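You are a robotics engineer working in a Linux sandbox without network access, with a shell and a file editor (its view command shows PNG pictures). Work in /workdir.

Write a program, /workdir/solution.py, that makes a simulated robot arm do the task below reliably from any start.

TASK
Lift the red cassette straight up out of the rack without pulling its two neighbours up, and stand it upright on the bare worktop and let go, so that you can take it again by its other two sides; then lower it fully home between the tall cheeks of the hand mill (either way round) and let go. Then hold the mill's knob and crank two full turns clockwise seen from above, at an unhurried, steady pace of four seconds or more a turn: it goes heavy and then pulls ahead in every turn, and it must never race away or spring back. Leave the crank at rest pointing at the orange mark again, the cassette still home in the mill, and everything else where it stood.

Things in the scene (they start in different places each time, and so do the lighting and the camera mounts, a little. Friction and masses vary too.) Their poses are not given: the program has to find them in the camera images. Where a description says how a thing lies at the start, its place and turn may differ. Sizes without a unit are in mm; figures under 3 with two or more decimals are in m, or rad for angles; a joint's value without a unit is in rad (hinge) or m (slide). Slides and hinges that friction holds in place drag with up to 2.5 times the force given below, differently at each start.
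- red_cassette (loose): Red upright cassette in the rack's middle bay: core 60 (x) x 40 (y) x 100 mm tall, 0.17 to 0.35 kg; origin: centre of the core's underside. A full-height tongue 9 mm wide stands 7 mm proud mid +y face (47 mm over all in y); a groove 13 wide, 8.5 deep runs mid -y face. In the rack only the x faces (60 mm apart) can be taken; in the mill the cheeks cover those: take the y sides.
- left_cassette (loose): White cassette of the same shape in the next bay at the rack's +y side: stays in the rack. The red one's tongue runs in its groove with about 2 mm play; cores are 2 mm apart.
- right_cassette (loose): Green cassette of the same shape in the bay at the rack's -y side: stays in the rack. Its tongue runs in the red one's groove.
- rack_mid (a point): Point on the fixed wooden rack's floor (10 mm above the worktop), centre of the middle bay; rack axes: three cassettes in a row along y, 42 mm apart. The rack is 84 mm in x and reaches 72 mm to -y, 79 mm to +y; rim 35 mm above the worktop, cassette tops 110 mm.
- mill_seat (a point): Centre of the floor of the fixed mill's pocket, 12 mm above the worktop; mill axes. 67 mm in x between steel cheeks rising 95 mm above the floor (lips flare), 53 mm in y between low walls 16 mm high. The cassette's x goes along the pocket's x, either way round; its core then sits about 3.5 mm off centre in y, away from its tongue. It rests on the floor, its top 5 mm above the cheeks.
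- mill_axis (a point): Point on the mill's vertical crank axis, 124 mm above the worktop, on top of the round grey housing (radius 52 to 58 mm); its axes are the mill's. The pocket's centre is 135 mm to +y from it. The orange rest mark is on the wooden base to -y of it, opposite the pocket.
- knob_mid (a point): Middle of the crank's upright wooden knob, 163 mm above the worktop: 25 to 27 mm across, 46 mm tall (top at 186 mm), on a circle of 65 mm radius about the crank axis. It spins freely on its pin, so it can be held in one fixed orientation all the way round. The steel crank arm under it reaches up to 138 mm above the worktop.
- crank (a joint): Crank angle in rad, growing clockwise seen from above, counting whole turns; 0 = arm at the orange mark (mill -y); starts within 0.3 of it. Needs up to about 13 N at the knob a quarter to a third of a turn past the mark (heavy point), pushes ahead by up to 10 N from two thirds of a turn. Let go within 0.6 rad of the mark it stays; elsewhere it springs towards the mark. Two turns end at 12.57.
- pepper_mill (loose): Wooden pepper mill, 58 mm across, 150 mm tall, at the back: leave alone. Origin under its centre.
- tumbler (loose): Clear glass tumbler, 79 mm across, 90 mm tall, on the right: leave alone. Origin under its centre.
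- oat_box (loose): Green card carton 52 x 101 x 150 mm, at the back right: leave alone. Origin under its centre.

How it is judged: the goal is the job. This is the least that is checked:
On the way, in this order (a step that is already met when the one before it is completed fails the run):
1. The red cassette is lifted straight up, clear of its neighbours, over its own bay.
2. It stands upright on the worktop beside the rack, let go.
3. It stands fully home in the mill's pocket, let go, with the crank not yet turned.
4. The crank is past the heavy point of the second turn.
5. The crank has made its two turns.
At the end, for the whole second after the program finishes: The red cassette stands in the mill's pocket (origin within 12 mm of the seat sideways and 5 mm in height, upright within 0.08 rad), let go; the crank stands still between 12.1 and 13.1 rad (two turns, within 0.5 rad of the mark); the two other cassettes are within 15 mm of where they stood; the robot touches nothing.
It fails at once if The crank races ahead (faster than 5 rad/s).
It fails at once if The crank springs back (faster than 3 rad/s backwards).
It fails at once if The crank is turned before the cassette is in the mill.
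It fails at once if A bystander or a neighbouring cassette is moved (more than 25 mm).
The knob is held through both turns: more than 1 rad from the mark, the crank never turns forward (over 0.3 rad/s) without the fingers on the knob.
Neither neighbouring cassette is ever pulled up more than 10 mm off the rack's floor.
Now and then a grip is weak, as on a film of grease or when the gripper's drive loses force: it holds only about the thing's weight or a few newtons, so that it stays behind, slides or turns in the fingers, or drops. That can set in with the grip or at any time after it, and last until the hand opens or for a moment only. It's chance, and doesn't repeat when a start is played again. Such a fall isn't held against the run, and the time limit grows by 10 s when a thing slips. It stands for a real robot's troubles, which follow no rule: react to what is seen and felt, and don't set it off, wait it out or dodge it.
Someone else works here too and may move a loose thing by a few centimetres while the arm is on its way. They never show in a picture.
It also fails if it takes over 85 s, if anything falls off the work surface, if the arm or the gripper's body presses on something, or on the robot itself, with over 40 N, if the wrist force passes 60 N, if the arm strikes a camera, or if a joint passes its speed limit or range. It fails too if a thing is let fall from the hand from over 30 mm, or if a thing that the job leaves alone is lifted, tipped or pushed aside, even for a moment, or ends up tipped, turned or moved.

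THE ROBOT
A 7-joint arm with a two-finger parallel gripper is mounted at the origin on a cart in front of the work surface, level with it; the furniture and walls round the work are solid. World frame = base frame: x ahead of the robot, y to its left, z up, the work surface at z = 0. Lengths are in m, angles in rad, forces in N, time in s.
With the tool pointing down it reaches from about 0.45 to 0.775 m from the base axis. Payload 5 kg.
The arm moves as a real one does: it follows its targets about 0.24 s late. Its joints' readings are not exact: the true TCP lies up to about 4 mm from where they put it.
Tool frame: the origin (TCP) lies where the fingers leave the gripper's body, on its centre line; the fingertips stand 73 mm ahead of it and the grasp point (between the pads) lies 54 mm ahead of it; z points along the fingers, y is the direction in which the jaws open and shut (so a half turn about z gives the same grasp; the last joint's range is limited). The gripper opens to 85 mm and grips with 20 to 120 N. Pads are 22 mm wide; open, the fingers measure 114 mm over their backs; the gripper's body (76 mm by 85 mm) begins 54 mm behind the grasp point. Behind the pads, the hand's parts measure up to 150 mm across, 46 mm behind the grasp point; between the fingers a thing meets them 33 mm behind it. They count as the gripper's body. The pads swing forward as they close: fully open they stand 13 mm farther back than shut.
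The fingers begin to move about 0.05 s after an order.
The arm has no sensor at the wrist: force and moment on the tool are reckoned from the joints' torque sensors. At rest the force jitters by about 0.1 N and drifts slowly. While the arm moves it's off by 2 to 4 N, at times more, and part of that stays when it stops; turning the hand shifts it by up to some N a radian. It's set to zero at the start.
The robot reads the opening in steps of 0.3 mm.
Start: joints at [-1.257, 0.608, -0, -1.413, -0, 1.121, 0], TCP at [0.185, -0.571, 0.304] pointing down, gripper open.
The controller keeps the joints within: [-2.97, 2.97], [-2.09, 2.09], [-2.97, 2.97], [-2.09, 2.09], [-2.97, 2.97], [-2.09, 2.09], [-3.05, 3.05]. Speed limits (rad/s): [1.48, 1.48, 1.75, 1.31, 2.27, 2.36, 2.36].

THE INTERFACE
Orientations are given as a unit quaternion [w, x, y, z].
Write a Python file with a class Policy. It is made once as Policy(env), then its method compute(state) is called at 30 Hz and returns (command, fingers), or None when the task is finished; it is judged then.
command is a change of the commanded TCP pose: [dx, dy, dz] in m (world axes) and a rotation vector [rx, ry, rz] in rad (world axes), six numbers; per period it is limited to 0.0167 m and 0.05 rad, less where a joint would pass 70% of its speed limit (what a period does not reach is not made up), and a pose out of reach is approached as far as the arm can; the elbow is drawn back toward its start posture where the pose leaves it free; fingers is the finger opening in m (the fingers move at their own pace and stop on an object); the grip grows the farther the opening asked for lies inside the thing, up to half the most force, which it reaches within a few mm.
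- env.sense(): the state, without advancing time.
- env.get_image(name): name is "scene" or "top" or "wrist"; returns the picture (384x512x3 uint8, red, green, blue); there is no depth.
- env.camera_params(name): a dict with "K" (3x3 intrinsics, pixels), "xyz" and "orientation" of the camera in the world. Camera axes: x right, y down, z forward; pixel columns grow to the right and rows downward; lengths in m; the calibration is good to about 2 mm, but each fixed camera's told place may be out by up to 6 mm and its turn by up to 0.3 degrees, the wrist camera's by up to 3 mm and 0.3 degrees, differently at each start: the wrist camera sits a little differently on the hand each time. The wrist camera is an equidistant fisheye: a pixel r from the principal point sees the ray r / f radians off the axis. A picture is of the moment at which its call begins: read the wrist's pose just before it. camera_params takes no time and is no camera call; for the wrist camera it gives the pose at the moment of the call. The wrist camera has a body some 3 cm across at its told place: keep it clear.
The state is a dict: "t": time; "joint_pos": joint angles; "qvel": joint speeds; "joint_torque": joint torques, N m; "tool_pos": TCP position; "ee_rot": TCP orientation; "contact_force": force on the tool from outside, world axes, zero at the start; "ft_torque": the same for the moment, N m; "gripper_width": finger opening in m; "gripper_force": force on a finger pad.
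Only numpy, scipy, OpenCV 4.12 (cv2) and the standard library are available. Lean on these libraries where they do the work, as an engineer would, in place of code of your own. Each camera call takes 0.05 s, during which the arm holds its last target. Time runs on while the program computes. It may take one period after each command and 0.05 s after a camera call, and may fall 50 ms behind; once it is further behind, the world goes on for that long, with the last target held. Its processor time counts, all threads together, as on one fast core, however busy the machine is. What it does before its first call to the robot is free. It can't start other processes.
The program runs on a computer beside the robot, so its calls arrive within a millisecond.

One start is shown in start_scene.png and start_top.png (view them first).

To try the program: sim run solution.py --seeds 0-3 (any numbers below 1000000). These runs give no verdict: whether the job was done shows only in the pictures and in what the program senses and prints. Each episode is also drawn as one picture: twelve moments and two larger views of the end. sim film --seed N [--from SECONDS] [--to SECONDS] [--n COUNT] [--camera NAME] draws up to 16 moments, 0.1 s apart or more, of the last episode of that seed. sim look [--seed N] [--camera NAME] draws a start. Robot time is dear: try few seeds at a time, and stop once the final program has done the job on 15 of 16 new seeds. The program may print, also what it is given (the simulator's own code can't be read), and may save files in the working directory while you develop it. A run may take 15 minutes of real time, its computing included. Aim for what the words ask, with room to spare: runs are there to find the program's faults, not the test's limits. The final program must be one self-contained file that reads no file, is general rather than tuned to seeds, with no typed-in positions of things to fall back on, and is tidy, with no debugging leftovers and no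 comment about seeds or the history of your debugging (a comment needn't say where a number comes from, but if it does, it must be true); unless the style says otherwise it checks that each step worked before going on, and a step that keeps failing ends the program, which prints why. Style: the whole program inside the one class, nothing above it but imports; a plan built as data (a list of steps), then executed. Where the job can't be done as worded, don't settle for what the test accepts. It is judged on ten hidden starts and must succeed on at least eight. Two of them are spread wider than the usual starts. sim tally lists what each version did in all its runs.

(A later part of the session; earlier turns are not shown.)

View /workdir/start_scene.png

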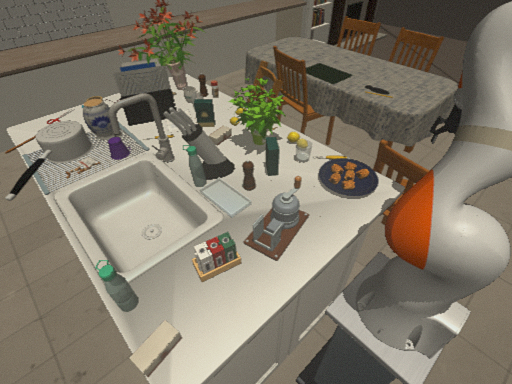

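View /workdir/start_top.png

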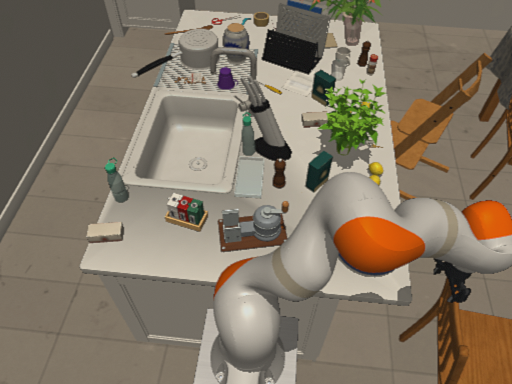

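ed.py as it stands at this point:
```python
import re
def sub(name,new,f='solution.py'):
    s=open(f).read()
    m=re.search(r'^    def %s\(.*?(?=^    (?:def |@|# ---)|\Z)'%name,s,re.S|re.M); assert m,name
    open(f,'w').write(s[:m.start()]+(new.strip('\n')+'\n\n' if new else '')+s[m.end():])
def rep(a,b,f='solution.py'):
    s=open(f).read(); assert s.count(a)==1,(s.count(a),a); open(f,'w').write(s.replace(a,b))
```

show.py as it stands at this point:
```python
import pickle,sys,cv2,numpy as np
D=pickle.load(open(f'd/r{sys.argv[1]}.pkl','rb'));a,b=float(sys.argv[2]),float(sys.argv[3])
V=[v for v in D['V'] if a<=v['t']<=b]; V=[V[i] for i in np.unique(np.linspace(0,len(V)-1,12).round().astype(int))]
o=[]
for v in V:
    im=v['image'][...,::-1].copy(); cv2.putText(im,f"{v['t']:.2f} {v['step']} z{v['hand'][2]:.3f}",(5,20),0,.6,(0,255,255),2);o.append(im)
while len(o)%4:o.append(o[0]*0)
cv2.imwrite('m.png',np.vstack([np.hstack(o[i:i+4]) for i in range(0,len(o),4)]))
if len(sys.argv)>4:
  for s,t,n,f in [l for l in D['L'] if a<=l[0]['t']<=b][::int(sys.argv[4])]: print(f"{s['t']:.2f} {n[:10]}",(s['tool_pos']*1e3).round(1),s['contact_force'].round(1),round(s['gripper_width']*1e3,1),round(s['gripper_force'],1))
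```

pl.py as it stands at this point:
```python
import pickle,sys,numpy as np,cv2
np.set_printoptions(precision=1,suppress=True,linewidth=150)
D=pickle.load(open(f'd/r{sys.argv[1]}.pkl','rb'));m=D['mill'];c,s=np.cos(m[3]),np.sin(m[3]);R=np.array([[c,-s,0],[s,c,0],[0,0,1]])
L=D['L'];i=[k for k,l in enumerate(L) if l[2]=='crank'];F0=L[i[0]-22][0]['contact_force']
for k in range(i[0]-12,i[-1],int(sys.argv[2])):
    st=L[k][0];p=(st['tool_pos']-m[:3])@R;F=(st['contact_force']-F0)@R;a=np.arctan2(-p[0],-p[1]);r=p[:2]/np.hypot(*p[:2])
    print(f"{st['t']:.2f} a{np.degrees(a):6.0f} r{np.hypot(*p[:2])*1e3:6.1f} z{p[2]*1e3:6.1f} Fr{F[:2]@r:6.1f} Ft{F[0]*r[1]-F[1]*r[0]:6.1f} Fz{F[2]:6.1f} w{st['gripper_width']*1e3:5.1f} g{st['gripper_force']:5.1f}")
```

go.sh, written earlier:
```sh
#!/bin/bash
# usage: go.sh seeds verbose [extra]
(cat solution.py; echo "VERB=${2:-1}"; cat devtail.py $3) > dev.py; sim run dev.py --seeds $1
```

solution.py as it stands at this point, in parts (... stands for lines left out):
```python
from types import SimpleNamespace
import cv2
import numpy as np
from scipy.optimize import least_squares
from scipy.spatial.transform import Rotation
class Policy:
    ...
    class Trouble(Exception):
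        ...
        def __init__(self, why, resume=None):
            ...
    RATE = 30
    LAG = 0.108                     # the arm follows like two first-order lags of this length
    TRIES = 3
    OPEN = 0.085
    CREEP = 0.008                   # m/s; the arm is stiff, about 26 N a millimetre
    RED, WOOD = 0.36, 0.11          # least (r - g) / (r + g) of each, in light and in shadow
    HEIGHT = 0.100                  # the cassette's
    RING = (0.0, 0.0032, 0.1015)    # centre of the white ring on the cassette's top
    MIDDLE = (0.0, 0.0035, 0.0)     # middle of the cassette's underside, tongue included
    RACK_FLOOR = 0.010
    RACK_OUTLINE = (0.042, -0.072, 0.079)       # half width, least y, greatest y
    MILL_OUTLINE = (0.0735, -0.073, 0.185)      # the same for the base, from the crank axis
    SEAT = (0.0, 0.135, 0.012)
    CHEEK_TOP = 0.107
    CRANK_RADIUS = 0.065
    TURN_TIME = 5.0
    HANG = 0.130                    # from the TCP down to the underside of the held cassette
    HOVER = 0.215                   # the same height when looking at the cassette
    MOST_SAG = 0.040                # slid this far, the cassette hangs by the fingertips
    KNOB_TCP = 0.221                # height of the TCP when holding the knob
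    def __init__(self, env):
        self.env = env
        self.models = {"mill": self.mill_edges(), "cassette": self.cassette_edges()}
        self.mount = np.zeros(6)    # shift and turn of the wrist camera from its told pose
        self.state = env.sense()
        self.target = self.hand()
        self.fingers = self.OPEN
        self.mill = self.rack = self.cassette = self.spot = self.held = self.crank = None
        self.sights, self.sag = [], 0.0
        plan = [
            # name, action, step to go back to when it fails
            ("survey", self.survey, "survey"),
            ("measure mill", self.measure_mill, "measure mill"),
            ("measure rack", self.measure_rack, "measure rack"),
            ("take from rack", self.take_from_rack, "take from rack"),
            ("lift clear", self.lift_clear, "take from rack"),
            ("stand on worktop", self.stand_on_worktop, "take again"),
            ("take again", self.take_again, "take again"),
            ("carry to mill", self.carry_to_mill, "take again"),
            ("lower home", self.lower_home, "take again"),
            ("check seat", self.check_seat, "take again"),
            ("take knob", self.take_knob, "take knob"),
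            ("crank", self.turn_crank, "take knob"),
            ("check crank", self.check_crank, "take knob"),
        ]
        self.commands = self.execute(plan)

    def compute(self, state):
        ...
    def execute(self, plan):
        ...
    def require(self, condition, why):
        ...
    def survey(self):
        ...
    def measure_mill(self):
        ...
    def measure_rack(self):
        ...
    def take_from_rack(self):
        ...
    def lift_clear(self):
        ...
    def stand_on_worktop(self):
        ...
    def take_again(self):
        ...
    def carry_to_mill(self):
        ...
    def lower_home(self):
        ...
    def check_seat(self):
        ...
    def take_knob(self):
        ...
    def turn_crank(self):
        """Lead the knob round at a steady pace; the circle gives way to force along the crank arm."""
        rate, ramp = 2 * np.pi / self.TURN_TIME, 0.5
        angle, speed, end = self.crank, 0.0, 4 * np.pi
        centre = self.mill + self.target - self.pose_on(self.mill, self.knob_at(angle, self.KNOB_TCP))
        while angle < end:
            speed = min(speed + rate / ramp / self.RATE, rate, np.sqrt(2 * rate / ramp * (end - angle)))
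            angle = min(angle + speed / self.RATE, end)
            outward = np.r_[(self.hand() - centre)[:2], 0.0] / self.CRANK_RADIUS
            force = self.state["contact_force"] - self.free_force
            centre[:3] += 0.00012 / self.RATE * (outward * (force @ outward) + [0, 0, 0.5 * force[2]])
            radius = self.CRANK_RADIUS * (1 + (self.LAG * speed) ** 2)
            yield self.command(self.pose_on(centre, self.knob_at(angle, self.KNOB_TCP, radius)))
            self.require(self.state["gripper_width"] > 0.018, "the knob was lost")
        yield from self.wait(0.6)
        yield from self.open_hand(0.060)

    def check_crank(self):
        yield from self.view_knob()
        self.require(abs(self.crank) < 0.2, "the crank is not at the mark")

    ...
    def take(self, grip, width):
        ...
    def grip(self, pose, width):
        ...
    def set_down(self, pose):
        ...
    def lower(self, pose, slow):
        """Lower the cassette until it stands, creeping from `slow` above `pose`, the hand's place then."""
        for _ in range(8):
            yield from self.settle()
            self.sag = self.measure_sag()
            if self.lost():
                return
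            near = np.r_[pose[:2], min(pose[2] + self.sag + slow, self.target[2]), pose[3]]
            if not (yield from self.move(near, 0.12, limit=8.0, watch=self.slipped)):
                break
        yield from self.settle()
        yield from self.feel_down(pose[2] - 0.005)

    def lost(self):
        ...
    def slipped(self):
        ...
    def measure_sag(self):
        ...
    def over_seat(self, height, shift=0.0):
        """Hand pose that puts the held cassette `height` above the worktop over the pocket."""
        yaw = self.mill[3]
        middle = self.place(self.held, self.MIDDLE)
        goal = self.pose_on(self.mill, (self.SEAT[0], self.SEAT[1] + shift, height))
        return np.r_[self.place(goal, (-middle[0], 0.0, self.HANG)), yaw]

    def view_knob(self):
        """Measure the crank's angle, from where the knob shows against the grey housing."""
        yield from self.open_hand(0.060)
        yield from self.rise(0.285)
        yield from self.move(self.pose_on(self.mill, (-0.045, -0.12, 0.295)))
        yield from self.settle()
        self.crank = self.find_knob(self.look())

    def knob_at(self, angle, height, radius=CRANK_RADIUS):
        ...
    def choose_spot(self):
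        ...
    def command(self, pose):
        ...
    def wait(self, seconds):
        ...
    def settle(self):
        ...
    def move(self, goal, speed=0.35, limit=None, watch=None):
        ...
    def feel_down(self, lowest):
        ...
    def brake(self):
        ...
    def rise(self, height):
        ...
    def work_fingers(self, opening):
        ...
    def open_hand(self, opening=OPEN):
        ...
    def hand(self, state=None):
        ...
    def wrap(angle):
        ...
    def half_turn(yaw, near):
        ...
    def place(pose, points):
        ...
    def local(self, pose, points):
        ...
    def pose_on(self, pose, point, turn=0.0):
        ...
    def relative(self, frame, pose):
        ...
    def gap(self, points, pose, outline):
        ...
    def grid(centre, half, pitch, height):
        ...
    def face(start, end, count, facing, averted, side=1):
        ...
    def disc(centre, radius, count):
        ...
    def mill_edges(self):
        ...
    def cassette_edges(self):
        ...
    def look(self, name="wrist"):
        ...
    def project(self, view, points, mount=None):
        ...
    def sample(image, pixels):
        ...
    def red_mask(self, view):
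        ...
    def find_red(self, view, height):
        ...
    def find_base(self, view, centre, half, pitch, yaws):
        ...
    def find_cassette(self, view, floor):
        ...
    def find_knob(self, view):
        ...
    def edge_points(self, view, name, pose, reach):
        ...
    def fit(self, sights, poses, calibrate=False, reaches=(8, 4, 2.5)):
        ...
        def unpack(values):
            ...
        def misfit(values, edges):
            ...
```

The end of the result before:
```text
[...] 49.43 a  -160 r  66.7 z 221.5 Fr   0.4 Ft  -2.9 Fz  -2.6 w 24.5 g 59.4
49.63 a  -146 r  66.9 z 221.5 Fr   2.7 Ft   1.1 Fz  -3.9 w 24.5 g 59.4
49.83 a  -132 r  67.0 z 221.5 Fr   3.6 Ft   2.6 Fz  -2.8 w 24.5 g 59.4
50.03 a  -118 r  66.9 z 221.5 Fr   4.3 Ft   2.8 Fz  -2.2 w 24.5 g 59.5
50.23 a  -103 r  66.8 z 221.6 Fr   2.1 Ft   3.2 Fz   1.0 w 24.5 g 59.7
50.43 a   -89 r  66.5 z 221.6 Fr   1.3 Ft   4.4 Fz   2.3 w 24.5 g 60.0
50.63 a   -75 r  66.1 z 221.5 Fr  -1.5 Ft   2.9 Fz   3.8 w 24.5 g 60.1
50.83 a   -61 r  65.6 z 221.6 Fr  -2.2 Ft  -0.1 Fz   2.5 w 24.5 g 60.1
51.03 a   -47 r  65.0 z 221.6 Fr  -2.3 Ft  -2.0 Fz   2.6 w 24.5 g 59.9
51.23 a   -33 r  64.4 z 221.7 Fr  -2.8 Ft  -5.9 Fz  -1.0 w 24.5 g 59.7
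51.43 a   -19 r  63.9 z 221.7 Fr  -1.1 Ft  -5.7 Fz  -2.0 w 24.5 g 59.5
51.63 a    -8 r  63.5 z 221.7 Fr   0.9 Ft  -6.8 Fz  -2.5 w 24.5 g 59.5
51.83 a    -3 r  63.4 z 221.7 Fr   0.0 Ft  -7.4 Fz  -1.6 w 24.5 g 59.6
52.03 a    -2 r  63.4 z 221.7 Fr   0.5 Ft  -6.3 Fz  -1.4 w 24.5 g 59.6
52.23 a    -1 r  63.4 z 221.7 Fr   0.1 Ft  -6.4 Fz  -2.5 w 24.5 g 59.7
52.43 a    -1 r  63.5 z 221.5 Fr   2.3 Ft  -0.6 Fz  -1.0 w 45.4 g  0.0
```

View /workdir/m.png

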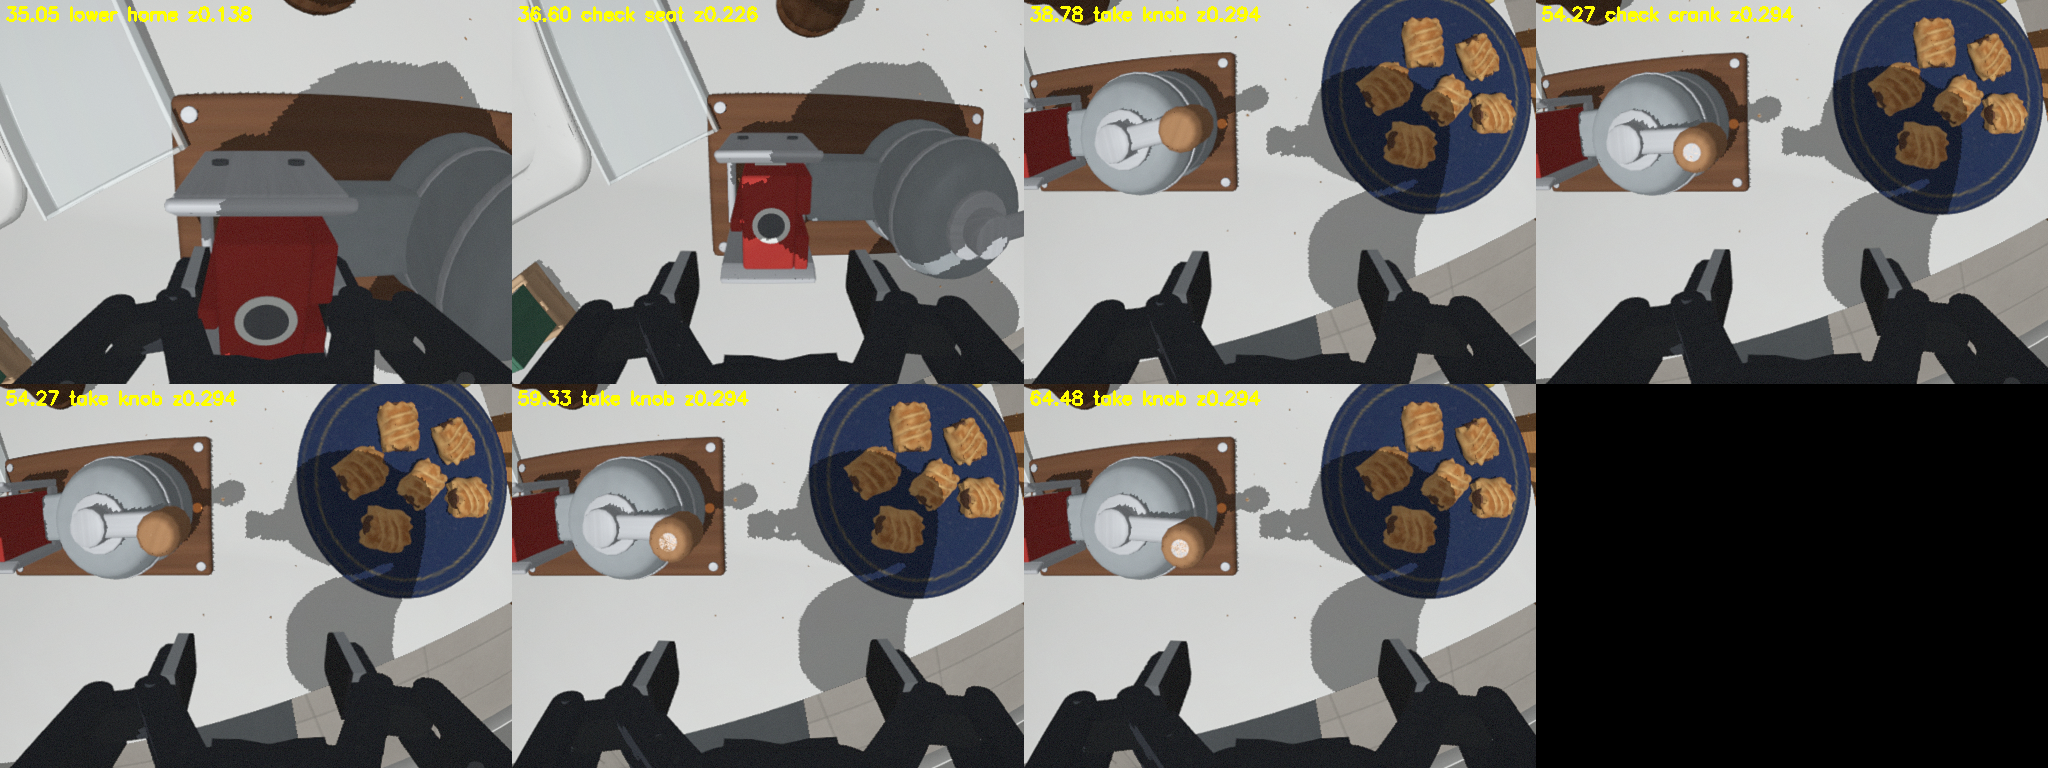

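```bash
cd /workdir; cat > e2.py <<'E'
from ed import *
sub('find_knob','''
    def find_knob(self, view, near):
        """The crank angle, within 0.8 rad of `near`, at which the knob fits the picture best."""
        angles = near + np.arange(-0.8, 0.8, 0.004)
        axis = self.place(self.mill, [[self.knob_at(angle, z) for z in np.linspace(0.150, 0.178, 12)]
                                      for angle in angles])
        across = np.cross(axis - view.xyz, [0, 0, 1])
        across /= np.linalg.norm(across, axis=2, keepdims=True)
        rim = np.c_[self.disc((0, 0, 0), 1.0, 24)[:, :2], np.zeros(24)]
        wood = (view.hue > self.WOOD).astype(np.float32)

        def share(*points):
            return self.sample(wood, self.project(view, np.hstack(points))).mean(1)

        inside = share(axis + 0.010 * across, axis - 0.010 * across, axis[:, -1:] + 0.010 * rim)
        beside = share(axis + 0.0155 * across, axis - 0.0155 * across)
        scores = inside ** 2 * (1 - beside)
        self.require(scores.max() > 0.4, "the knob is not seen where it should be")
        peak = np.abs(angles - angles[np.argmax(scores)]) < 0.08
        return np.average(angles, weights=peak * np.maximum(scores - 0.7 * scores.max(), 0))
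''')
rep("self.crank = self.find_knob(self.look())","self.crank = self.find_knob(self.look(), self.crank)")
rep("self.held = self.crank = None","self.held = None\n        self.crank = 0.0")
rep("        yield from self.wait(0.6)\n","        self.crank = end\n        yield from self.wait(0.6)\n")
rep("abs(self.crank) < 0.2","abs(self.crank - 4 * np.pi) < 0.2")
rep("""        return np.r_[self.place(goal, (-middle[0], 0.0, self.HANG)), yaw]""","""        return np.r_[self.place(goal, (-middle[0], 0.0, 0.0))[:2], self.rack[2] - self.RACK_FLOOR + height - middle[2], yaw]""")
rep("self.feel_down(pose[2] - 0.005)","self.feel_down(pose[2] - 0.007)")
E
python3 e2.py; cat > off.py <<'E'
import pickle,numpy as np,cv2,importlib
from types import SimpleNamespace as NS
from solution import Policy
np.set_printoptions(precision=4,suppress=True,linewidth=170)
def load(k):
    D=pickle.load(open(f'd/r{k}.pkl','rb'))
    p=Policy(NS(sense=lambda:D['L'][0][0])); p.mill,p.rack,p.mount=D['mill'],D['rack'],D['mount']
    V=[]
    for v in D['V']:
        r,g=v['image'][...,0].astype('f'),v['image'][...,1].astype('f')
        V.append(NS(**v,tint=r-g,hue=cv2.blur(r-g,(3,3))/(cv2.blur(r+g,(3,3))+8)))
    return p,V,D
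E
python3 -c "
from off import *
p,V,D=load(5185)
for v in V:
    if 'knob' in v.step or 'crank' in v.step: print(v.t,p.find_knob(v,0))
"
cat > x2.py <<'E'
P2=Policy
class Policy(P2):
    def compute(s,st):
        r=super().compute(st)
        if s.name=='crank' and len(s.L)%12==0: s.look()
        return r
E
./go.sh 1-3 1 x2.py
```

```text
38.7833 -0.20606245566863557
54.2667 -0.02499357564787631
54.2667 -0.030405773282127683
59.3333 0.021148102601208425
64.4833 0.08051731191173267
seed 1: ran (55.77 s, 0.08 s of it while the program computed)
  peaks (forces smoothed over 0.04 s; joint_speed as a share of its limit): {'wrist_N': 22.66, 'joint_speed': 0.5}
  printed:
    0.0 survey (array([0.4975, 0.2511, 0.01  , 0.    ]), array([ 0.5968, -0.1316,  0.    ,  0.4   ]))
    5.3 measure mill [ 0.5935 -0.1415 -0.0004  0.3546]
    9.4 measure rack (array([ 0.4908,  0.254 ,  0.0061, -0.0715]), array([ 0.5932, -0.1425, -0.0012,  0.353 ]), array([ 0.0008, -0.002 , -0.0003, -0.0045,  0.0012,  0.001 ]), array([0.4508, 0.094 ]))
    11.8 take from rack (array([ 0.001 , -0.0002, -0.1283,  1.5582]), 0.059501)
    14.6 lift clear 
    20.4 stand on worktop -4.81007293566451e-05
    BIG 25.3 take again [-3.3945  4.4706 40.7156]
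    log 1355
    25.4 take again (array([ 0.4507,  0.0935, -0.004 , -0.067 ]), array([ 0.001 , -0.0038, -0.1287,  0.0011]), 0.046345)
    28.8 carry to mill 
    34.3 lower home [-0.001   0.     -0.0024  0.    ]
    35.5 check seat [-0.0006 -0.0001 -0.0021]
    39.9 take knob (np.float64(0.021), 0.024817)
    52.7 crank 
    54.3 check crank 12.499
    Done after 54.3 s
    log 1355
seed 2: stopped at 74.52 s: the program stopped with an error, or used up its computing time (74.52 s)
  peaks (forces smoothed over 0.04 s; joint_speed as a share of its limit): {'wrist_N': 26.33, 'joint_speed': 0.54}
  printed:
    Traceback (most recent call last):
      File "/workdir/dev.py", line 678, in compute
        r=super().compute(st)
      File "/workdir/dev.py", line 673, in compute
        if r is None or len(s.L)==2200 or big: s.dump()
                                               ~~~~~~^^
      File "/workdir/dev.py", line 666, in dump
        pickle.dump(dict(L=s.L,V=s.V,mill=s.mill,rack=s.rack,mount=s.mount,spot=s.spot),open(f'd/r{key}.pkl','wb'))
        ~~~~~~~~~~~^^^^^^^^^^^^^^^^^^^^^^^^^^^^^^^^^^^^^^^^^^^^^^^^^^^^^^^^^^^^^^^^^^^^^^^^^^^^^^^^^^^^^^^^^^^^^^^^
    OSError: [Errno 27] File too large
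    0.0 survey (array([0.5433, 0.4757, 0.01  , 0.    ]), array([ 0.5074, -0.1082,  0.    , -0.32  ]))
    5.1 measure mill [ 0.5121 -0.1234 -0.0012 -0.3372]
    10.2 measure rack (array([ 0.5447,  0.4658,  0.0055, -0.321 ]), array([ 0.514 , -0.1232, -0.0026, -0.3368]), array([-0.0012, -0.003 , -0.0003, -0.0044, -0.0024,  0.0002]), array([0.5397, 0.2708]))
    12.8 take from rack (array([ 0.0006, -0.0001, -0.1289,  1.563 ]), 0.059501)
    15.5 lift clear 
    21.5 stand on worktop -6.686263670828765e-06
    26.5 take again (array([ 0.5392,  0.271 , -0.0061, -0.3205]), array([ 0.001 , -0.0038, -0.1282,  0.0068]), 0.046046000000000004)
    29.2 s: 'carry to mill' failed: the cassette slipped
    32.6 take again (array([ 0.5394,  0.2707, -0.0057, -0.3225]), array([ 0.0006, -0.0038, -0.1287,  0.0007]), 0.046046000000000004)
    40.8 s: 'carry to mill' failed: the cassette slipped
    44.1 take again (array([ 0.539 ,  0.2707, -0.0057, -0.3295]), array([ 0.0007, -0.0038, -0.1286,  0.0019]), 0.046046000000000004)
    48.9 carry to mill 
    54.4 lower home [-0.0007  0.     -0.0025  0.    ]
    55.6 check seat [ 0.     -0.0002 -0.0014]
    60.0 take knob (np.float64(0.054), 0.024817)
    72.9 crank 
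    74.5 check crank 12.535
    Done after 74.5 s
    log 0520
seed 3: ran (63.35 s, 0.07 s of it while the program computed)
  peaks (forces smoothed over 0.04 s; joint_speed as a share of its limit): {'wrist_N': 27.68, 'joint_speed': 0.51}
  printed:
    0.0 survey (array([0.5441, 0.2917, 0.01  , 0.    ]), array([ 0.5445, -0.0758,  0.    ,  0.08  ]))
    5.3 measure mill [ 0.5403 -0.0865 -0.0006  0.0569]
    9.5 measure rack (array([ 0.5391,  0.2921,  0.007 , -0.2463]), array([ 0.5403, -0.0859, -0.0002,  0.0584]), array([-0.0016, -0.0006,  0.0003, -0.0036,  0.0027,  0.0009]), array([0.3741, 0.2821]))
    11.9 take from rack (array([ 0.0006, -0.0002, -0.1292,  1.5759]), 0.059501)
    14.6 lift clear 
    20.4 stand on worktop 0.0005071870608146355
    BIG 25.3 take again [-6.0894 -3.6864 38.6805]
    log 0073
    25.4 take again (array([ 0.3731,  0.2824, -0.0054, -0.2463]), array([ 0.0012, -0.0038, -0.1272,  0.003 ]), 0.046345)
    28.1 s: 'carry to mill' failed: the cassette slipped
    31.4 take again (array([ 0.3732,  0.2821, -0.005 , -0.2482]), array([ 0.0011, -0.0038, -0.1275,  0.0022]), 0.046345)
    36.4 carry to mill 
    42.0 lower home [-0.0011  0.     -0.0044  0.    ]
    43.1 check seat [-0.0001 -0.0002 -0.0025]
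    47.5 take knob (np.float64(0.046), 0.024518)
    60.3 crank 
    61.9 check crank 12.516
    Done after 61.9 s
    log 0073
seed 1 drawn, picture: /workdir/pics/film_9_1.png
seed 2 drawn, picture: /workdir/pics/film_9_2.png
seed 3 drawn, picture: /workdir/pics/film_9_3.png
3 run
```

```bash
cd /workdir; ls -la d; python3 show.py 0073 25.3 28.2 2; cp m.png m0.png;  python3 show.py 0073 47.4 54; cp m.png m1.png
```

View /workdir/m0.png

View /workdir/m1.png

```text
total 233140
drwxr-xr-x 2 agent agent     4096 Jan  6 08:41 .
drwxr-xr-x 4 agent agent     4096 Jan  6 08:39 ..
-rw-r--r-- 1 agent agent  5559413 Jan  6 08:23 p_260182.pkl
-rw-r--r-- 1 agent agent 65376697 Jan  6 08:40 r0073.pkl
-rw-r--r-- 1 agent agent 67108864 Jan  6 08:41 r0520.pkl
-rw-r--r-- 1 agent agent 56986428 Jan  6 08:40 r1355.pkl
-rw-r--r-- 1 agent agent 43686632 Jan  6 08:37 r5185.pkl
25.30 take again [374.  285.8 124.7] [-6.1 -3.7 38.7] 46.3 52.8
25.37 take again [374.1 285.9 124.8] [-2.2 -0.7 11.2] 46.3 59.7
25.48 carry to m [374.1 285.8 124.8] [-0.1  0.6  0.6] 46.0 61.4
25.55 carry to m [374.1 285.8 124.8] [-1.  -0.4 -2.5] 46.3 46.7
25.67 carry to m [373.9 285.8 125.7] [-1.8 -0.5 -2.1] 46.9 11.8
25.73 carry to m [373.9 285.8 126.8] [-1.4  0.1 -2.1] 46.9 11.6
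25.85 carry to m [374.  285.7 131. ] [ 0.3 -2.  -2.1] 46.9 11.6
25.92 carry to m [374.  285.8 132.8] [-1.7 -0.8 -0.7] 46.9 11.2
25.98 carry to m [374.1 285.8 132.3] [-1.  -0.6 -1.7] 46.9 11.6
26.05 carry to m [374.  285.8 131.1] [-1.4 -0.6 -1. ] 46.9 11.7
26.12 carry to m [374.  285.8 130.1] [-1.1  0.9 -0.3] 46.9 11.6
26.18 carry to m [374.  285.8 129.3] [-0.5  0.6 -0.6] 46.9 11.6
26.25 carry to m [374.  285.8 128.8] [-1.6  0.4 -1. ] 46.9 11.6
26.37 carry to m [374.  285.8 128.3] [-1.3  0.4 -0.4] 46.9 11.6
26.43 carry to m [374.  285.8 128.1] [-0.9  0.2 -0.1] 46.9 11.6
26.50 carry to m [374.  285.8 127.8] [-1.   0.8 -0.5] 46.9 11.6
26.57 carry to m [374.  285.8 127.4] [-0.8  0.5 -0.4] 46.9 11.6
26.63 carry to m [374.  285.8 127. ] [-0.5  0.4 -0.2] 46.9 11.6
26.70 carry to m [374.  285.8 126.5] [-0.9 -0.3 -0.3] 46.9 11.6
26.77 carry to m [374.  285.8 126. ] [-0.9 -0.8 -0.5] 46.9 11.6
26.83 carry to m [374.  285.8 125.5] [-0.9 -0.3 -0.6] 46.9 11.6
26.90 carry to m [374.  285.8 125. ] [-0.5 -1.1  0.2] 46.9 11.6
26.97 carry to m [374.  285.8 124.5] [ 0.  -0.1  0.1] 46.9 11.6
27.03 carry to m [374.  285.8 123.9] [-0.6  0.3 -0.2] 46.9 11.6
27.10 carry to m [374.  285.8 123.4] [-0.7 -0.3 -0. ] 46.9 11.6
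27.17 carry to m [374.  285.8 122.9] [-0.6 -1.5 -0.5] 46.9 11.6
27.23 carry to m [374.  285.8 122.3] [-1.  -0.9 -0.2] 46.9 11.6
27.30 carry to m [374.  285.8 121.8] [-1.7 -1.3 -0.9] 46.9 11.6
27.37 carry to m [374.  285.8 121.3] [-1.3 -1.2 -0.6] 46.9 11.6
27.43 carry to m [374.  285.8 120.7] [-2.3 -0.9 -1.6] 46.9 11.6
27.50 carry to m [374.  285.8 120.2] [-2.2 -0.2 -0.8] 46.9 11.6
27.57 carry to m [374.  285.8 119.7] [-1.7  0.4 -0.3] 46.9 11.4
27.63 carry to m [374.  285.9 119.2] [-1.1 -0.3  1.4] 46.9 11.0
27.70 carry to m [374.  285.8 118.7] [-0.9 -2.  -2.2] 52.6 0.0
27.77 carry to m [374.  285.8 118.2] [-1.2 -1.6 -2.1] 62.5 0.0
27.83 carry to m [374.  285.8 118. ] [-1.2 -2.3 -1.8] 71.8 0.0
27.90 carry to m [374.  285.8 117.8] [-1.1 -2.3 -1.3] 80.7 0.0
27.97 carry to m [374.  285.8 117.7] [-1.2 -2.5 -0.9] 84.9 0.0
28.03 carry to m [374.  285.8 117.6] [-1.5 -2.2 -1.3] 84.9 0.0
28.10 take again [374.  285.8 117.6] [-1.7 -2.2 -1.3] 84.9 0.0
28.17 take again [373.9 285.7 117.7] [-1.3 -2.1 -1.5] 84.9 0.0
```

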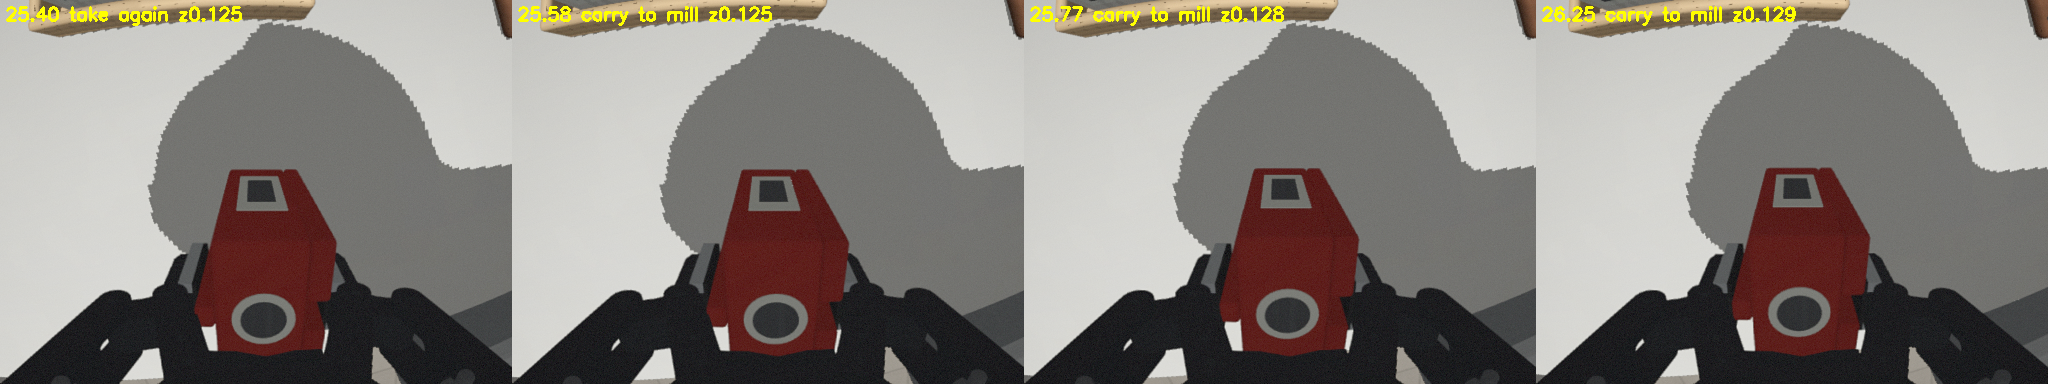

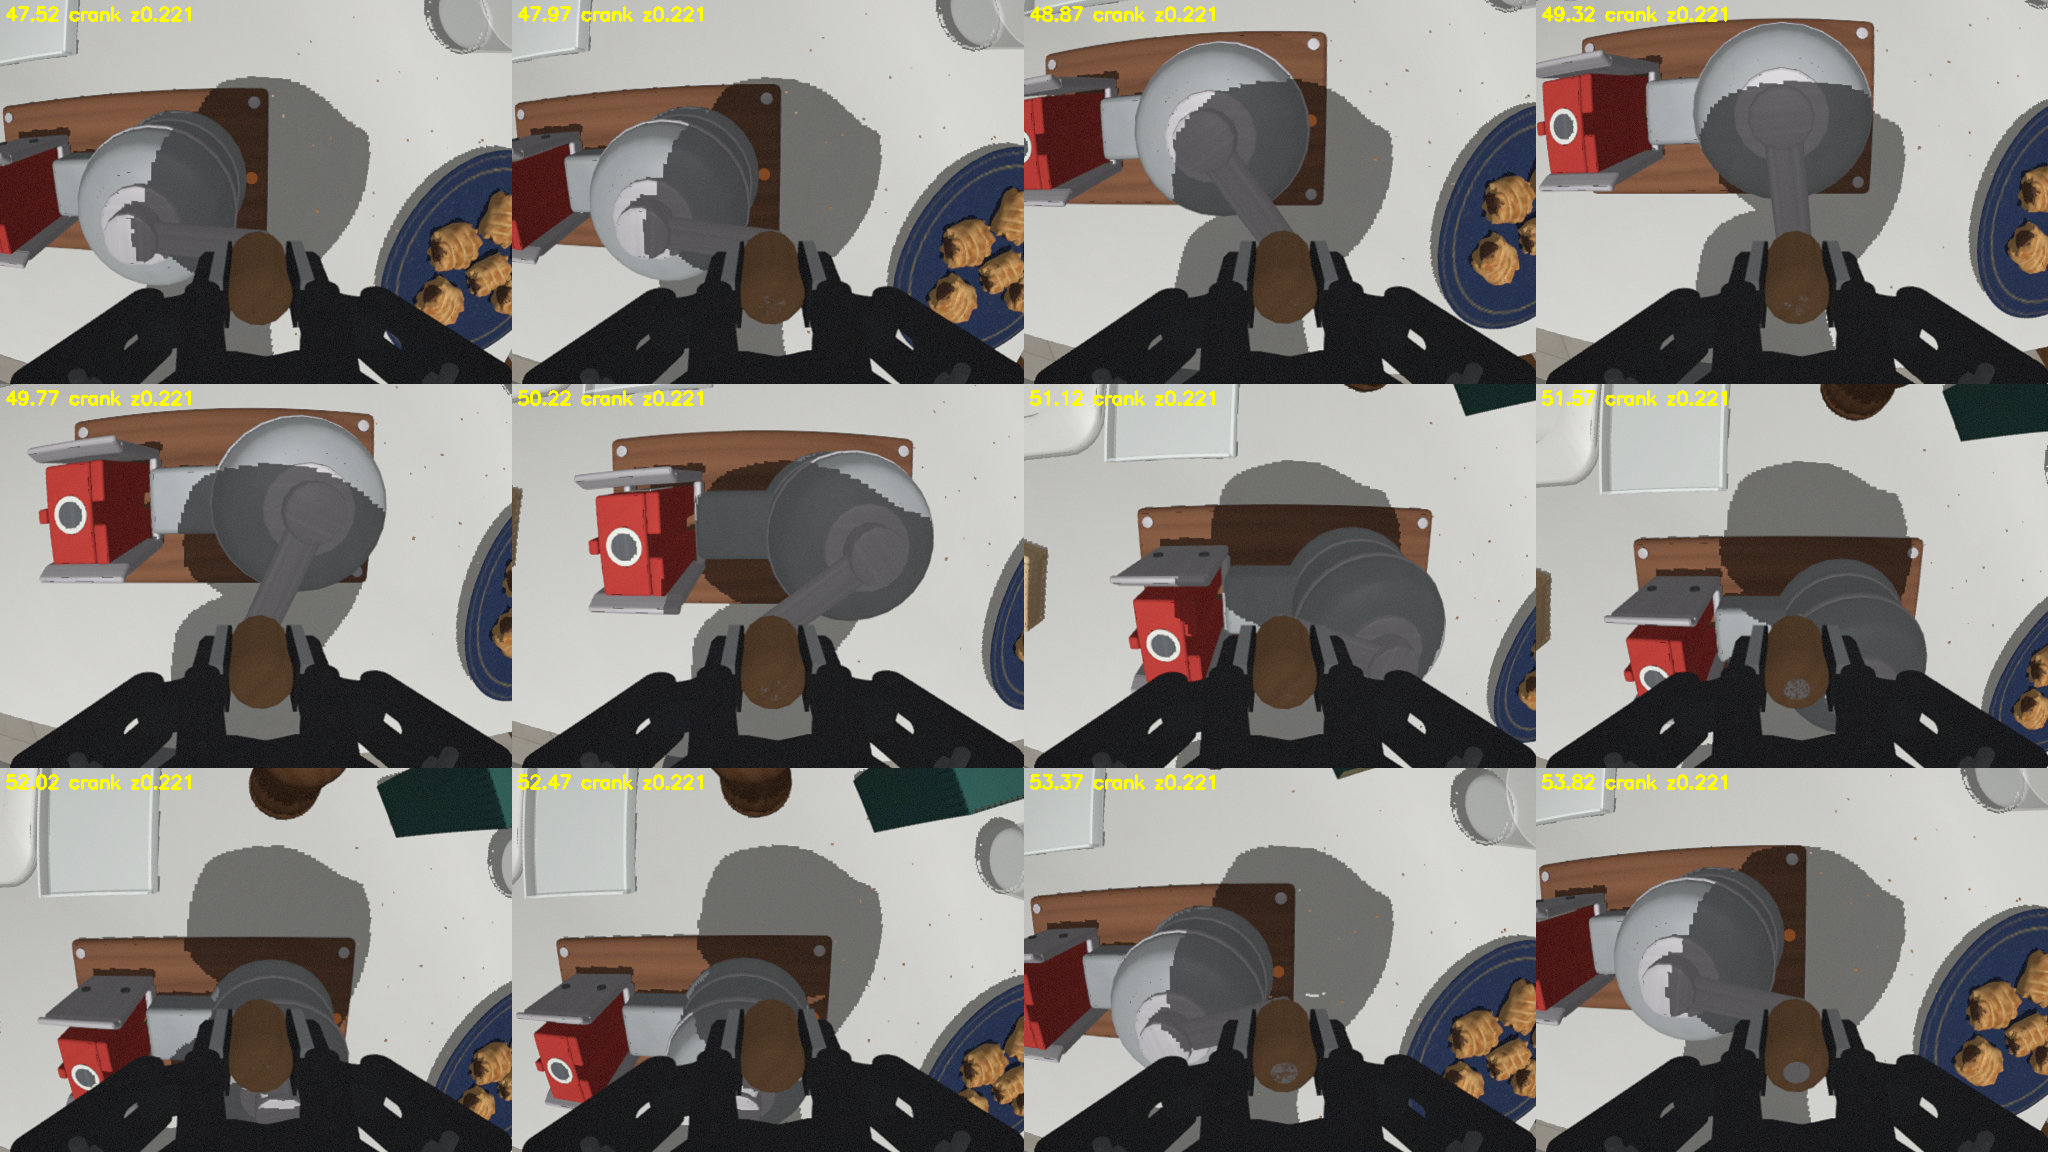

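```bash
cd /workdir; sim film --seed 2 --from 33.6 --to 38.1 --n 16 --camera wrist; sim film --seed 2 --from 33.6 --to 38.1 --n 16 --camera scene
```

```text
picture: /workdir/pics/part_1_2.png
picture: /workdir/pics/part_2_2.png
```

View /workdir/pics/part_1_2.png

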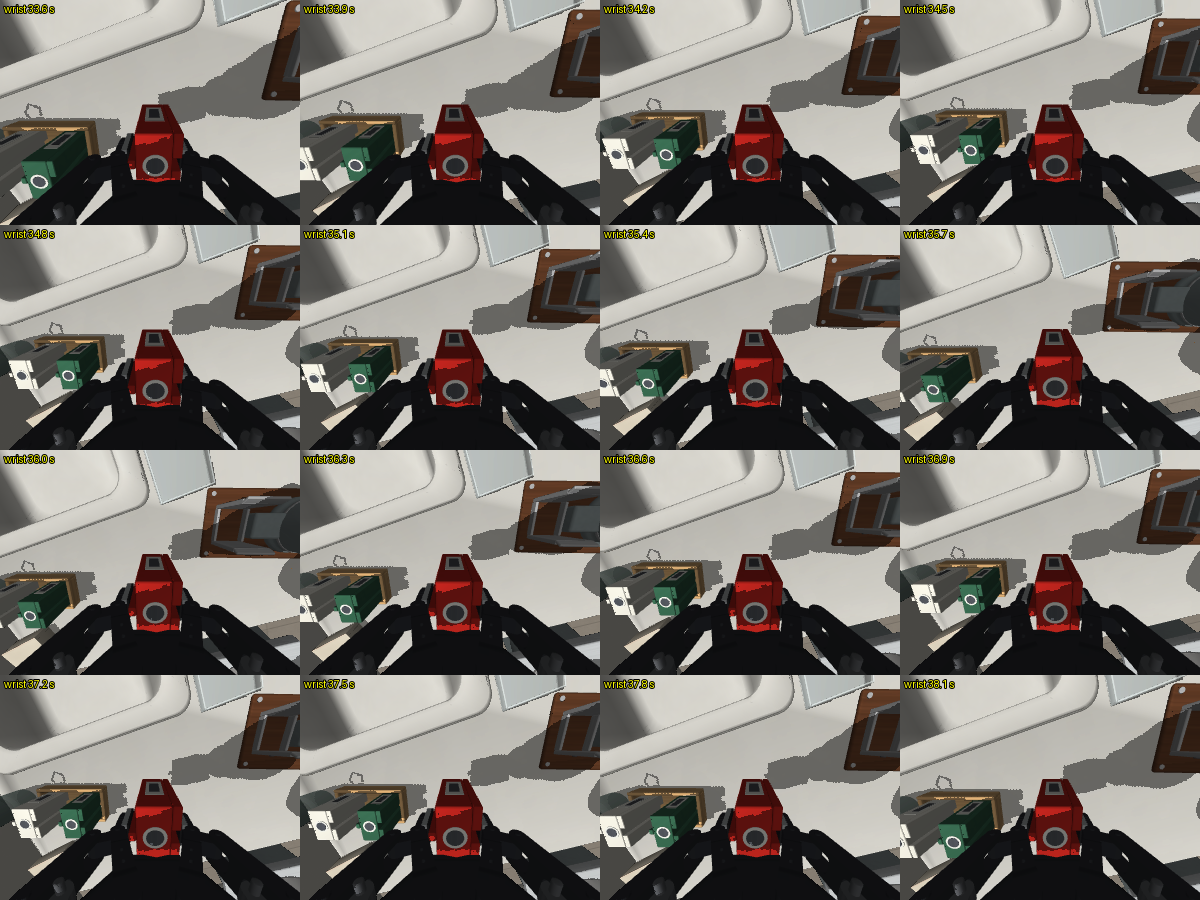

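```bash
cd /workdir; python3 pl.py 1355 4 | sed -n 42,85p | cut -c7-60 > a.txt; python3 pl.py 0073 4 | sed -n 42,85p| cut -c7-60 > b.txt; paste a.txt b.txt; rm d/r0520.pkl
```

```text
a   -27 r  65.4 z 221.5 Fr  -1.2 Ft  -4.1 Fz   0.4 w 2	a   -27 r  64.7 z 221.7 Fr  -5.8 Ft  -5.2 Fz   2.1 w 2
a   -19 r  65.0 z 221.5 Fr  -1.3 Ft  -4.8 Fz   0.5 w 2	a   -18 r  64.3 z 221.7 Fr  -5.3 Ft  -6.2 Fz   0.1 w 2
a   -10 r  64.6 z 221.5 Fr  -1.5 Ft  -5.8 Fz   0.3 w 2	a    -6 r  63.8 z 221.7 Fr  -7.3 Ft  -6.1 Fz  -1.2 w 2
a     2 r  64.1 z 221.5 Fr  -3.7 Ft  -5.4 Fz  -1.8 w 2	a     2 r  63.5 z 221.7 Fr  -5.9 Ft  -5.8 Fz  -1.8 w 2
a    10 r  63.8 z 221.5 Fr  -3.2 Ft  -5.9 Fz  -1.3 w 2	a    11 r  63.2 z 221.7 Fr  -4.5 Ft  -5.5 Fz  -2.4 w 2
a    19 r  63.5 z 221.5 Fr  -3.9 Ft  -6.4 Fz  -2.1 w 2	a    23 r  62.9 z 221.7 Fr  -5.4 Ft  -6.2 Fz  -1.8 w 2
a    32 r  63.2 z 221.5 Fr  -4.6 Ft  -7.5 Fz  -3.1 w 2	a    32 r  62.8 z 221.7 Fr  -5.4 Ft  -6.9 Fz  -2.6 w 2
a    40 r  63.0 z 221.5 Fr  -2.6 Ft  -7.7 Fz  -3.2 w 2	a    41 r  62.7 z 221.7 Fr  -3.7 Ft  -8.4 Fz  -2.9 w 2
a    49 r  62.8 z 221.6 Fr  -3.0 Ft -10.5 Fz  -4.3 w 2	a    53 r  62.7 z 221.7 Fr  -4.1 Ft -10.5 Fz  -3.6 w 2
a    61 r  62.7 z 221.5 Fr  -3.8 Ft -11.9 Fz  -5.8 w 2	a    62 r  62.8 z 221.7 Fr  -2.4 Ft -11.0 Fz  -0.8 w 2
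a    69 r  62.8 z 221.5 Fr  -2.6 Ft -13.7 Fz  -6.6 w 2	a    71 r  62.9 z 221.7 Fr  -0.6 Ft -11.8 Fz  -0.4 w 2
a    79 r  62.8 z 221.5 Fr  -0.7 Ft -16.3 Fz  -5.4 w 2	a    83 r  63.2 z 221.7 Fr  -2.0 Ft -14.3 Fz  -1.3 w 2
a    91 r  63.0 z 221.5 Fr  -1.6 Ft -16.2 Fz  -3.7 w 2	a    91 r  63.4 z 221.6 Fr  -1.4 Ft -13.1 Fz  -0.2 w 2
a    99 r  63.2 z 221.4 Fr  -2.2 Ft -16.5 Fz  -2.2 w 2	a   100 r  63.6 z 221.6 Fr  -2.1 Ft -14.0 Fz   1.1 w 2
a   108 r  63.4 z 221.3 Fr  -0.6 Ft -16.2 Fz  -1.0 w 2	a   112 r  64.0 z 221.6 Fr  -4.4 Ft -13.1 Fz   3.0 w 2
a   120 r  63.8 z 221.3 Fr  -3.4 Ft -15.8 Fz   1.8 w 2	a   120 r  64.3 z 221.5 Fr  -4.5 Ft -13.5 Fz   2.3 w 2
a   129 r  64.0 z 221.3 Fr  -3.5 Ft -13.1 Fz   1.4 w 2	a   129 r  64.5 z 221.5 Fr  -3.2 Ft -10.7 Fz   4.9 w 2
a   138 r  64.3 z 221.3 Fr  -3.0 Ft -13.1 Fz   2.5 w 2	a   141 r  65.0 z 221.5 Fr  -6.1 Ft  -9.7 Fz   1.2 w 2
a   150 r  64.8 z 221.3 Fr  -4.5 Ft -10.9 Fz   3.1 w 2	a   149 r  65.3 z 221.5 Fr  -5.2 Ft  -9.2 Fz   2.7 w 2
a   158 r  65.0 z 221.3 Fr  -4.5 Ft  -8.6 Fz   1.9 w 2	a   158 r  65.5 z 221.5 Fr  -4.4 Ft  -7.8 Fz   2.4 w 2
a   167 r  65.3 z 221.3 Fr  -4.3 Ft  -8.5 Fz   2.7 w 2	a   170 r  65.9 z 221.5 Fr  -7.3 Ft  -5.0 Fz   0.3 w 2
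a   179 r  65.8 z 221.3 Fr  -5.6 Ft  -6.4 Fz   1.2 w 2	a   178 r  66.2 z 221.5 Fr  -6.1 Ft  -5.2 Fz   1.1 w 2
a  -173 r  66.0 z 221.3 Fr  -5.9 Ft  -5.9 Fz   2.0 w 2	a  -173 r  66.4 z 221.5 Fr  -2.9 Ft  -4.0 Fz   1.1 w 2
a  -165 r  66.2 z 221.3 Fr  -5.5 Ft  -4.1 Fz   0.5 w 2	a  -162 r  66.8 z 221.5 Fr  -4.1 Ft  -2.1 Fz   1.6 w 2
a  -153 r  66.6 z 221.3 Fr  -5.5 Ft  -2.9 Fz   0.6 w 2	a  -154 r  67.0 z 221.5 Fr  -3.3 Ft  -1.7 Fz  -0.0 w 2
a  -145 r  66.8 z 221.3 Fr  -6.2 Ft  -0.3 Fz  -0.4 w 2	a  -145 r  67.1 z 221.5 Fr  -1.4 Ft  -0.9 Fz  -0.2 w 2
a  -136 r  67.0 z 221.3 Fr  -4.1 Ft  -0.5 Fz  -0.6 w 2	a  -134 r  67.3 z 221.5 Fr   0.0 Ft  -0.4 Fz  -0.5 w 2
a  -125 r  67.2 z 221.3 Fr  -5.0 Ft   1.3 Fz   0.7 w 2	a  -125 r  67.4 z 221.6 Fr   0.4 Ft   2.2 Fz  -1.1 w 2
a  -117 r  67.4 z 221.3 Fr  -3.0 Ft   3.2 Fz   0.2 w 2	a  -117 r  67.4 z 221.6 Fr   1.0 Ft   2.2 Fz  -0.3 w 2
a  -108 r  67.4 z 221.4 Fr  -0.9 Ft   2.6 Fz  -0.7 w 2	a  -105 r  67.4 z 221.6 Fr   0.9 Ft   3.5 Fz   0.5 w 2
a   -97 r  67.4 z 221.4 Fr  -1.9 Ft   4.1 Fz   1.3 w 2	a   -97 r  67.3 z 221.6 Fr  -1.6 Ft   3.2 Fz   1.8 w 2
a   -89 r  67.4 z 221.4 Fr  -0.9 Ft   4.1 Fz   0.5 w 2	a   -89 r  67.1 z 221.6 Fr  -0.6 Ft   3.5 Fz   2.8 w 2
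a   -80 r  67.2 z 221.5 Fr   0.2 Ft   2.6 Fz   2.0 w 2	a   -77 r  66.8 z 221.6 Fr  -2.4 Ft   2.5 Fz   3.2 w 2
a   -69 r  67.0 z 221.5 Fr  -0.7 Ft   1.8 Fz   4.3 w 2	a   -69 r  66.6 z 221.6 Fr  -2.8 Ft   0.3 Fz   4.4 w 2
a   -61 r  66.8 z 221.5 Fr  -0.8 Ft   0.1 Fz   3.4 w 2	a   -61 r  66.2 z 221.6 Fr  -2.1 Ft  -1.1 Fz   3.0 w 2
a   -52 r  66.5 z 221.5 Fr   0.3 Ft  -2.4 Fz   3.0 w 2	a   -49 r  65.8 z 221.6 Fr  -4.8 Ft  -2.7 Fz   2.6 w 2
a   -41 r  66.1 z 221.5 Fr  -2.1 Ft  -4.1 Fz   3.4 w 2	a   -41 r  65.4 z 221.6 Fr  -5.2 Ft  -3.3 Fz   1.3 w 2
a   -33 r  65.7 z 221.5 Fr  -2.5 Ft  -5.0 Fz  -0.3 w 2	a   -32 r  64.9 z 221.7 Fr  -5.9 Ft  -5.8 Fz   2.1 w 2
a   -24 r  65.3 z 221.5 Fr  -2.0 Ft  -4.9 Fz   0.1 w 2	a   -21 r  64.4 z 221.7 Fr  -5.9 Ft  -5.7 Fz   0.8 w 2
a   -14 r  64.7 z 221.5 Fr  -2.1 Ft  -6.1 Fz  -1.1 w 2	a   -14 r  64.0 z 221.7 Fr  -3.6 Ft  -7.3 Fz  -0.9 w 2
a    -8 r  64.4 z 221.5 Fr  -0.5 Ft  -5.3 Fz  -2.3 w 2	a    -8 r  63.8 z 221.7 Fr  -2.6 Ft  -5.0 Fz  -1.0 w 2
a    -5 r  64.3 z 221.5 Fr  -0.4 Ft  -4.7 Fz  -2.9 w 2	a    -4 r  63.6 z 221.7 Fr  -1.5 Ft  -4.3 Fz  -0.8 w 2
a    -3 r  64.2 z 221.5 Fr   0.1 Ft  -5.9 Fz  -0.5 w 2	a    -2 r  63.6 z 221.7 Fr  -1.3 Ft  -5.6 Fz   0.7 w 2
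a    -2 r  64.2 z 221.5 Fr   0.1 Ft  -5.4 Fz  -1.5 w 2	a    -2 r  63.6 z 221.7 Fr  -2.8 Ft  -5.7 Fz   0.9 w 2
```

```bash
cd /workdir; cat > cal.py <<'E'
from off import *
from scipy.optimize import least_squares
runs=[]
for k in('5185','1355','0073'):
    p,V,D=load(k)
    S=[(v,'mill') for v in V if v.step=='measure mill']+[(v,'cassette') for v in V if v.step in('measure rack','take from rack')]
    S+=[(v,'mill') for v in V if v.step in('take knob',)][:1]
    P=p.fit(S,{'mill':p.mill,'cassette':p.rack},True)
    runs.append((p,S,[p.edge_points(v,n,P[n],2.5) for v,n in S],np.r_[P['mill'],P['cassette'],p.mount]))
names='ix iy rr ry rz hx y0 y1 sx sy0 sy1 sz wall f'.split()
def warp(n,X,g):
    X=X.copy()
    if n=='cassette':
        r=X[:,2]>.101;c=np.array(Policy.RING[:2]);X[r,:2]=c+(X[r,:2]-c)*(1+g[2]/.0113)+[0,g[3]];X[r,2]+=g[4]
        a=~r&(abs(X[:,0])>.0299);X[a,0]+=np.sign(X[a,0])*g[0];b=~r&~a;X[b,1]+=np.sign(X[b,1])*g[1]
    else:
        s=abs(X[:,2]-.0135)<1e-6;a=~s&(abs(X[:,0])>.073);b=~s&(X[:,1]<-.072);c=~s&(X[:,1]>.184);w=X[:,2]>.02
        X[a,0]+=np.sign(X[a,0])*g[5];X[b,1]+=g[6];X[c,1]+=g[7];X[s,0]+=np.sign(X[s,0])*g[8];X[s,1]+=np.where(X[s,1]<0,g[9],g[10]);X[s,2]+=g[11];X[w,1]+=np.sign(X[w,1]-.135)*g[12]
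    return X
def res(x,useF):
    g=x[:14];o=[g/.003,[g[13]*(0 if useF else 1e5)]]
    for i,(p,S,E,_) in enumerate(runs):
        y=x[14+14*i:28+14*i];P={'mill':y[:4],'cassette':y[4:8]}
        for (v,n),(X,uv,nn) in zip(S,E):
            u=p.project(v,p.place(P[n],warp(n,X,g)),y[8:]);u=v.K[:2,2]+(u-v.K[:2,2])*(1+g[13]*10)
            o.append(((u-uv)*nn).sum(1))
        o+=[y[8:]/.002,[y[2]/.002,(y[6]-.01)/.002,(y[6]-.01-y[2])/.0007]]
    return np.concatenate(o)
for useF in(0,1):
    x0=np.r_[np.zeros(14),np.concatenate([r[3] for r in runs])]
    s=least_squares(res,x0,args=(useF,),loss='soft_l1',f_scale=.3,x_scale=.01)
    print(s.cost,np.median(abs(s.fun)),np.median(abs(res(x0,0))),dict(zip(names,(s.x[:14]*1e3).round(2).tolist())));print(s.x[14:].reshape(3,-1));print((s.x-x0)[14:].reshape(3,-1)[:,:8])
E
python3 cal.py
```

```text
86.24155467007996 0.15864918255305455 0.23725868761540794 {'ix': -0.46, 'iy': -0.25, 'rr': -0.19, 'ry': -0.19, 'rz': 0.12, 'hx': -0.18, 'y0': -1.77, 'y1': -1.58, 'sx': -0.07, 'sy0': -0.73, 'sy1': -1.64, 'sz': 0.21, 'wall': 0.66, 'f': 0.0}
[[ 0.5409 -0.125  -0.0001 -0.3927  0.5535  0.3481  0.0097  0.1539 -0.0025 -0.0001 -0.0006  0.0008  0.0038  0.0013]
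 [ 0.5928 -0.1414 -0.0002  0.3565  0.4909  0.2541  0.0096 -0.0682  0.0004  0.0002 -0.0007  0.0003  0.0025 -0.0025]
 [ 0.5402 -0.0847  0.0003  0.0616  0.5391  0.2921  0.0098 -0.2427 -0.0018  0.0014  0.0003  0.0004  0.0037 -0.002 ]]
[[ 0.0003  0.001   0.001   0.0001 -0.     -0.0001  0.0023 -0.0008]
 [-0.0004  0.001   0.0013 -0.0001  0.      0.      0.0025  0.0009]
 [-0.0001  0.001   0.0005  0.0001  0.      0.      0.0018 -0.0014]]
86.13396081586117 0.1590969236975264 0.23725868761540794 {'ix': -0.46, 'iy': -0.26, 'rr': -0.19, 'ry': -0.2, 'rz': 0.16, 'hx': -0.19, 'y0': -1.75, 'y1': -1.59, 'sx': -0.07, 'sy0': -0.7, 'sy1': -1.64, 'sz': 0.15, 'wall': 0.65, 'f': 0.07}
[[ 0.5409 -0.125  -0.0002 -0.3927  0.5535  0.3481  0.0097  0.1539 -0.0025 -0.0001 -0.0007  0.0009  0.0039  0.0014]
 [ 0.5928 -0.1414 -0.0002  0.3564  0.4909  0.2541  0.0096 -0.0684  0.0004  0.0003 -0.0009  0.0004  0.0025 -0.0024]
 [ 0.5402 -0.0847  0.0002  0.0615  0.5391  0.2921  0.0097 -0.2428 -0.0018  0.0014  0.0002  0.0006  0.0037 -0.002 ]]
[[ 0.0003  0.001   0.0009  0.     -0.     -0.0001  0.0023 -0.0008]
 [-0.0004  0.001   0.0012 -0.0001  0.      0.      0.0025  0.0008]
 [-0.0001  0.001   0.0003  0.      0.      0.      0.0018 -0.0014]]
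```

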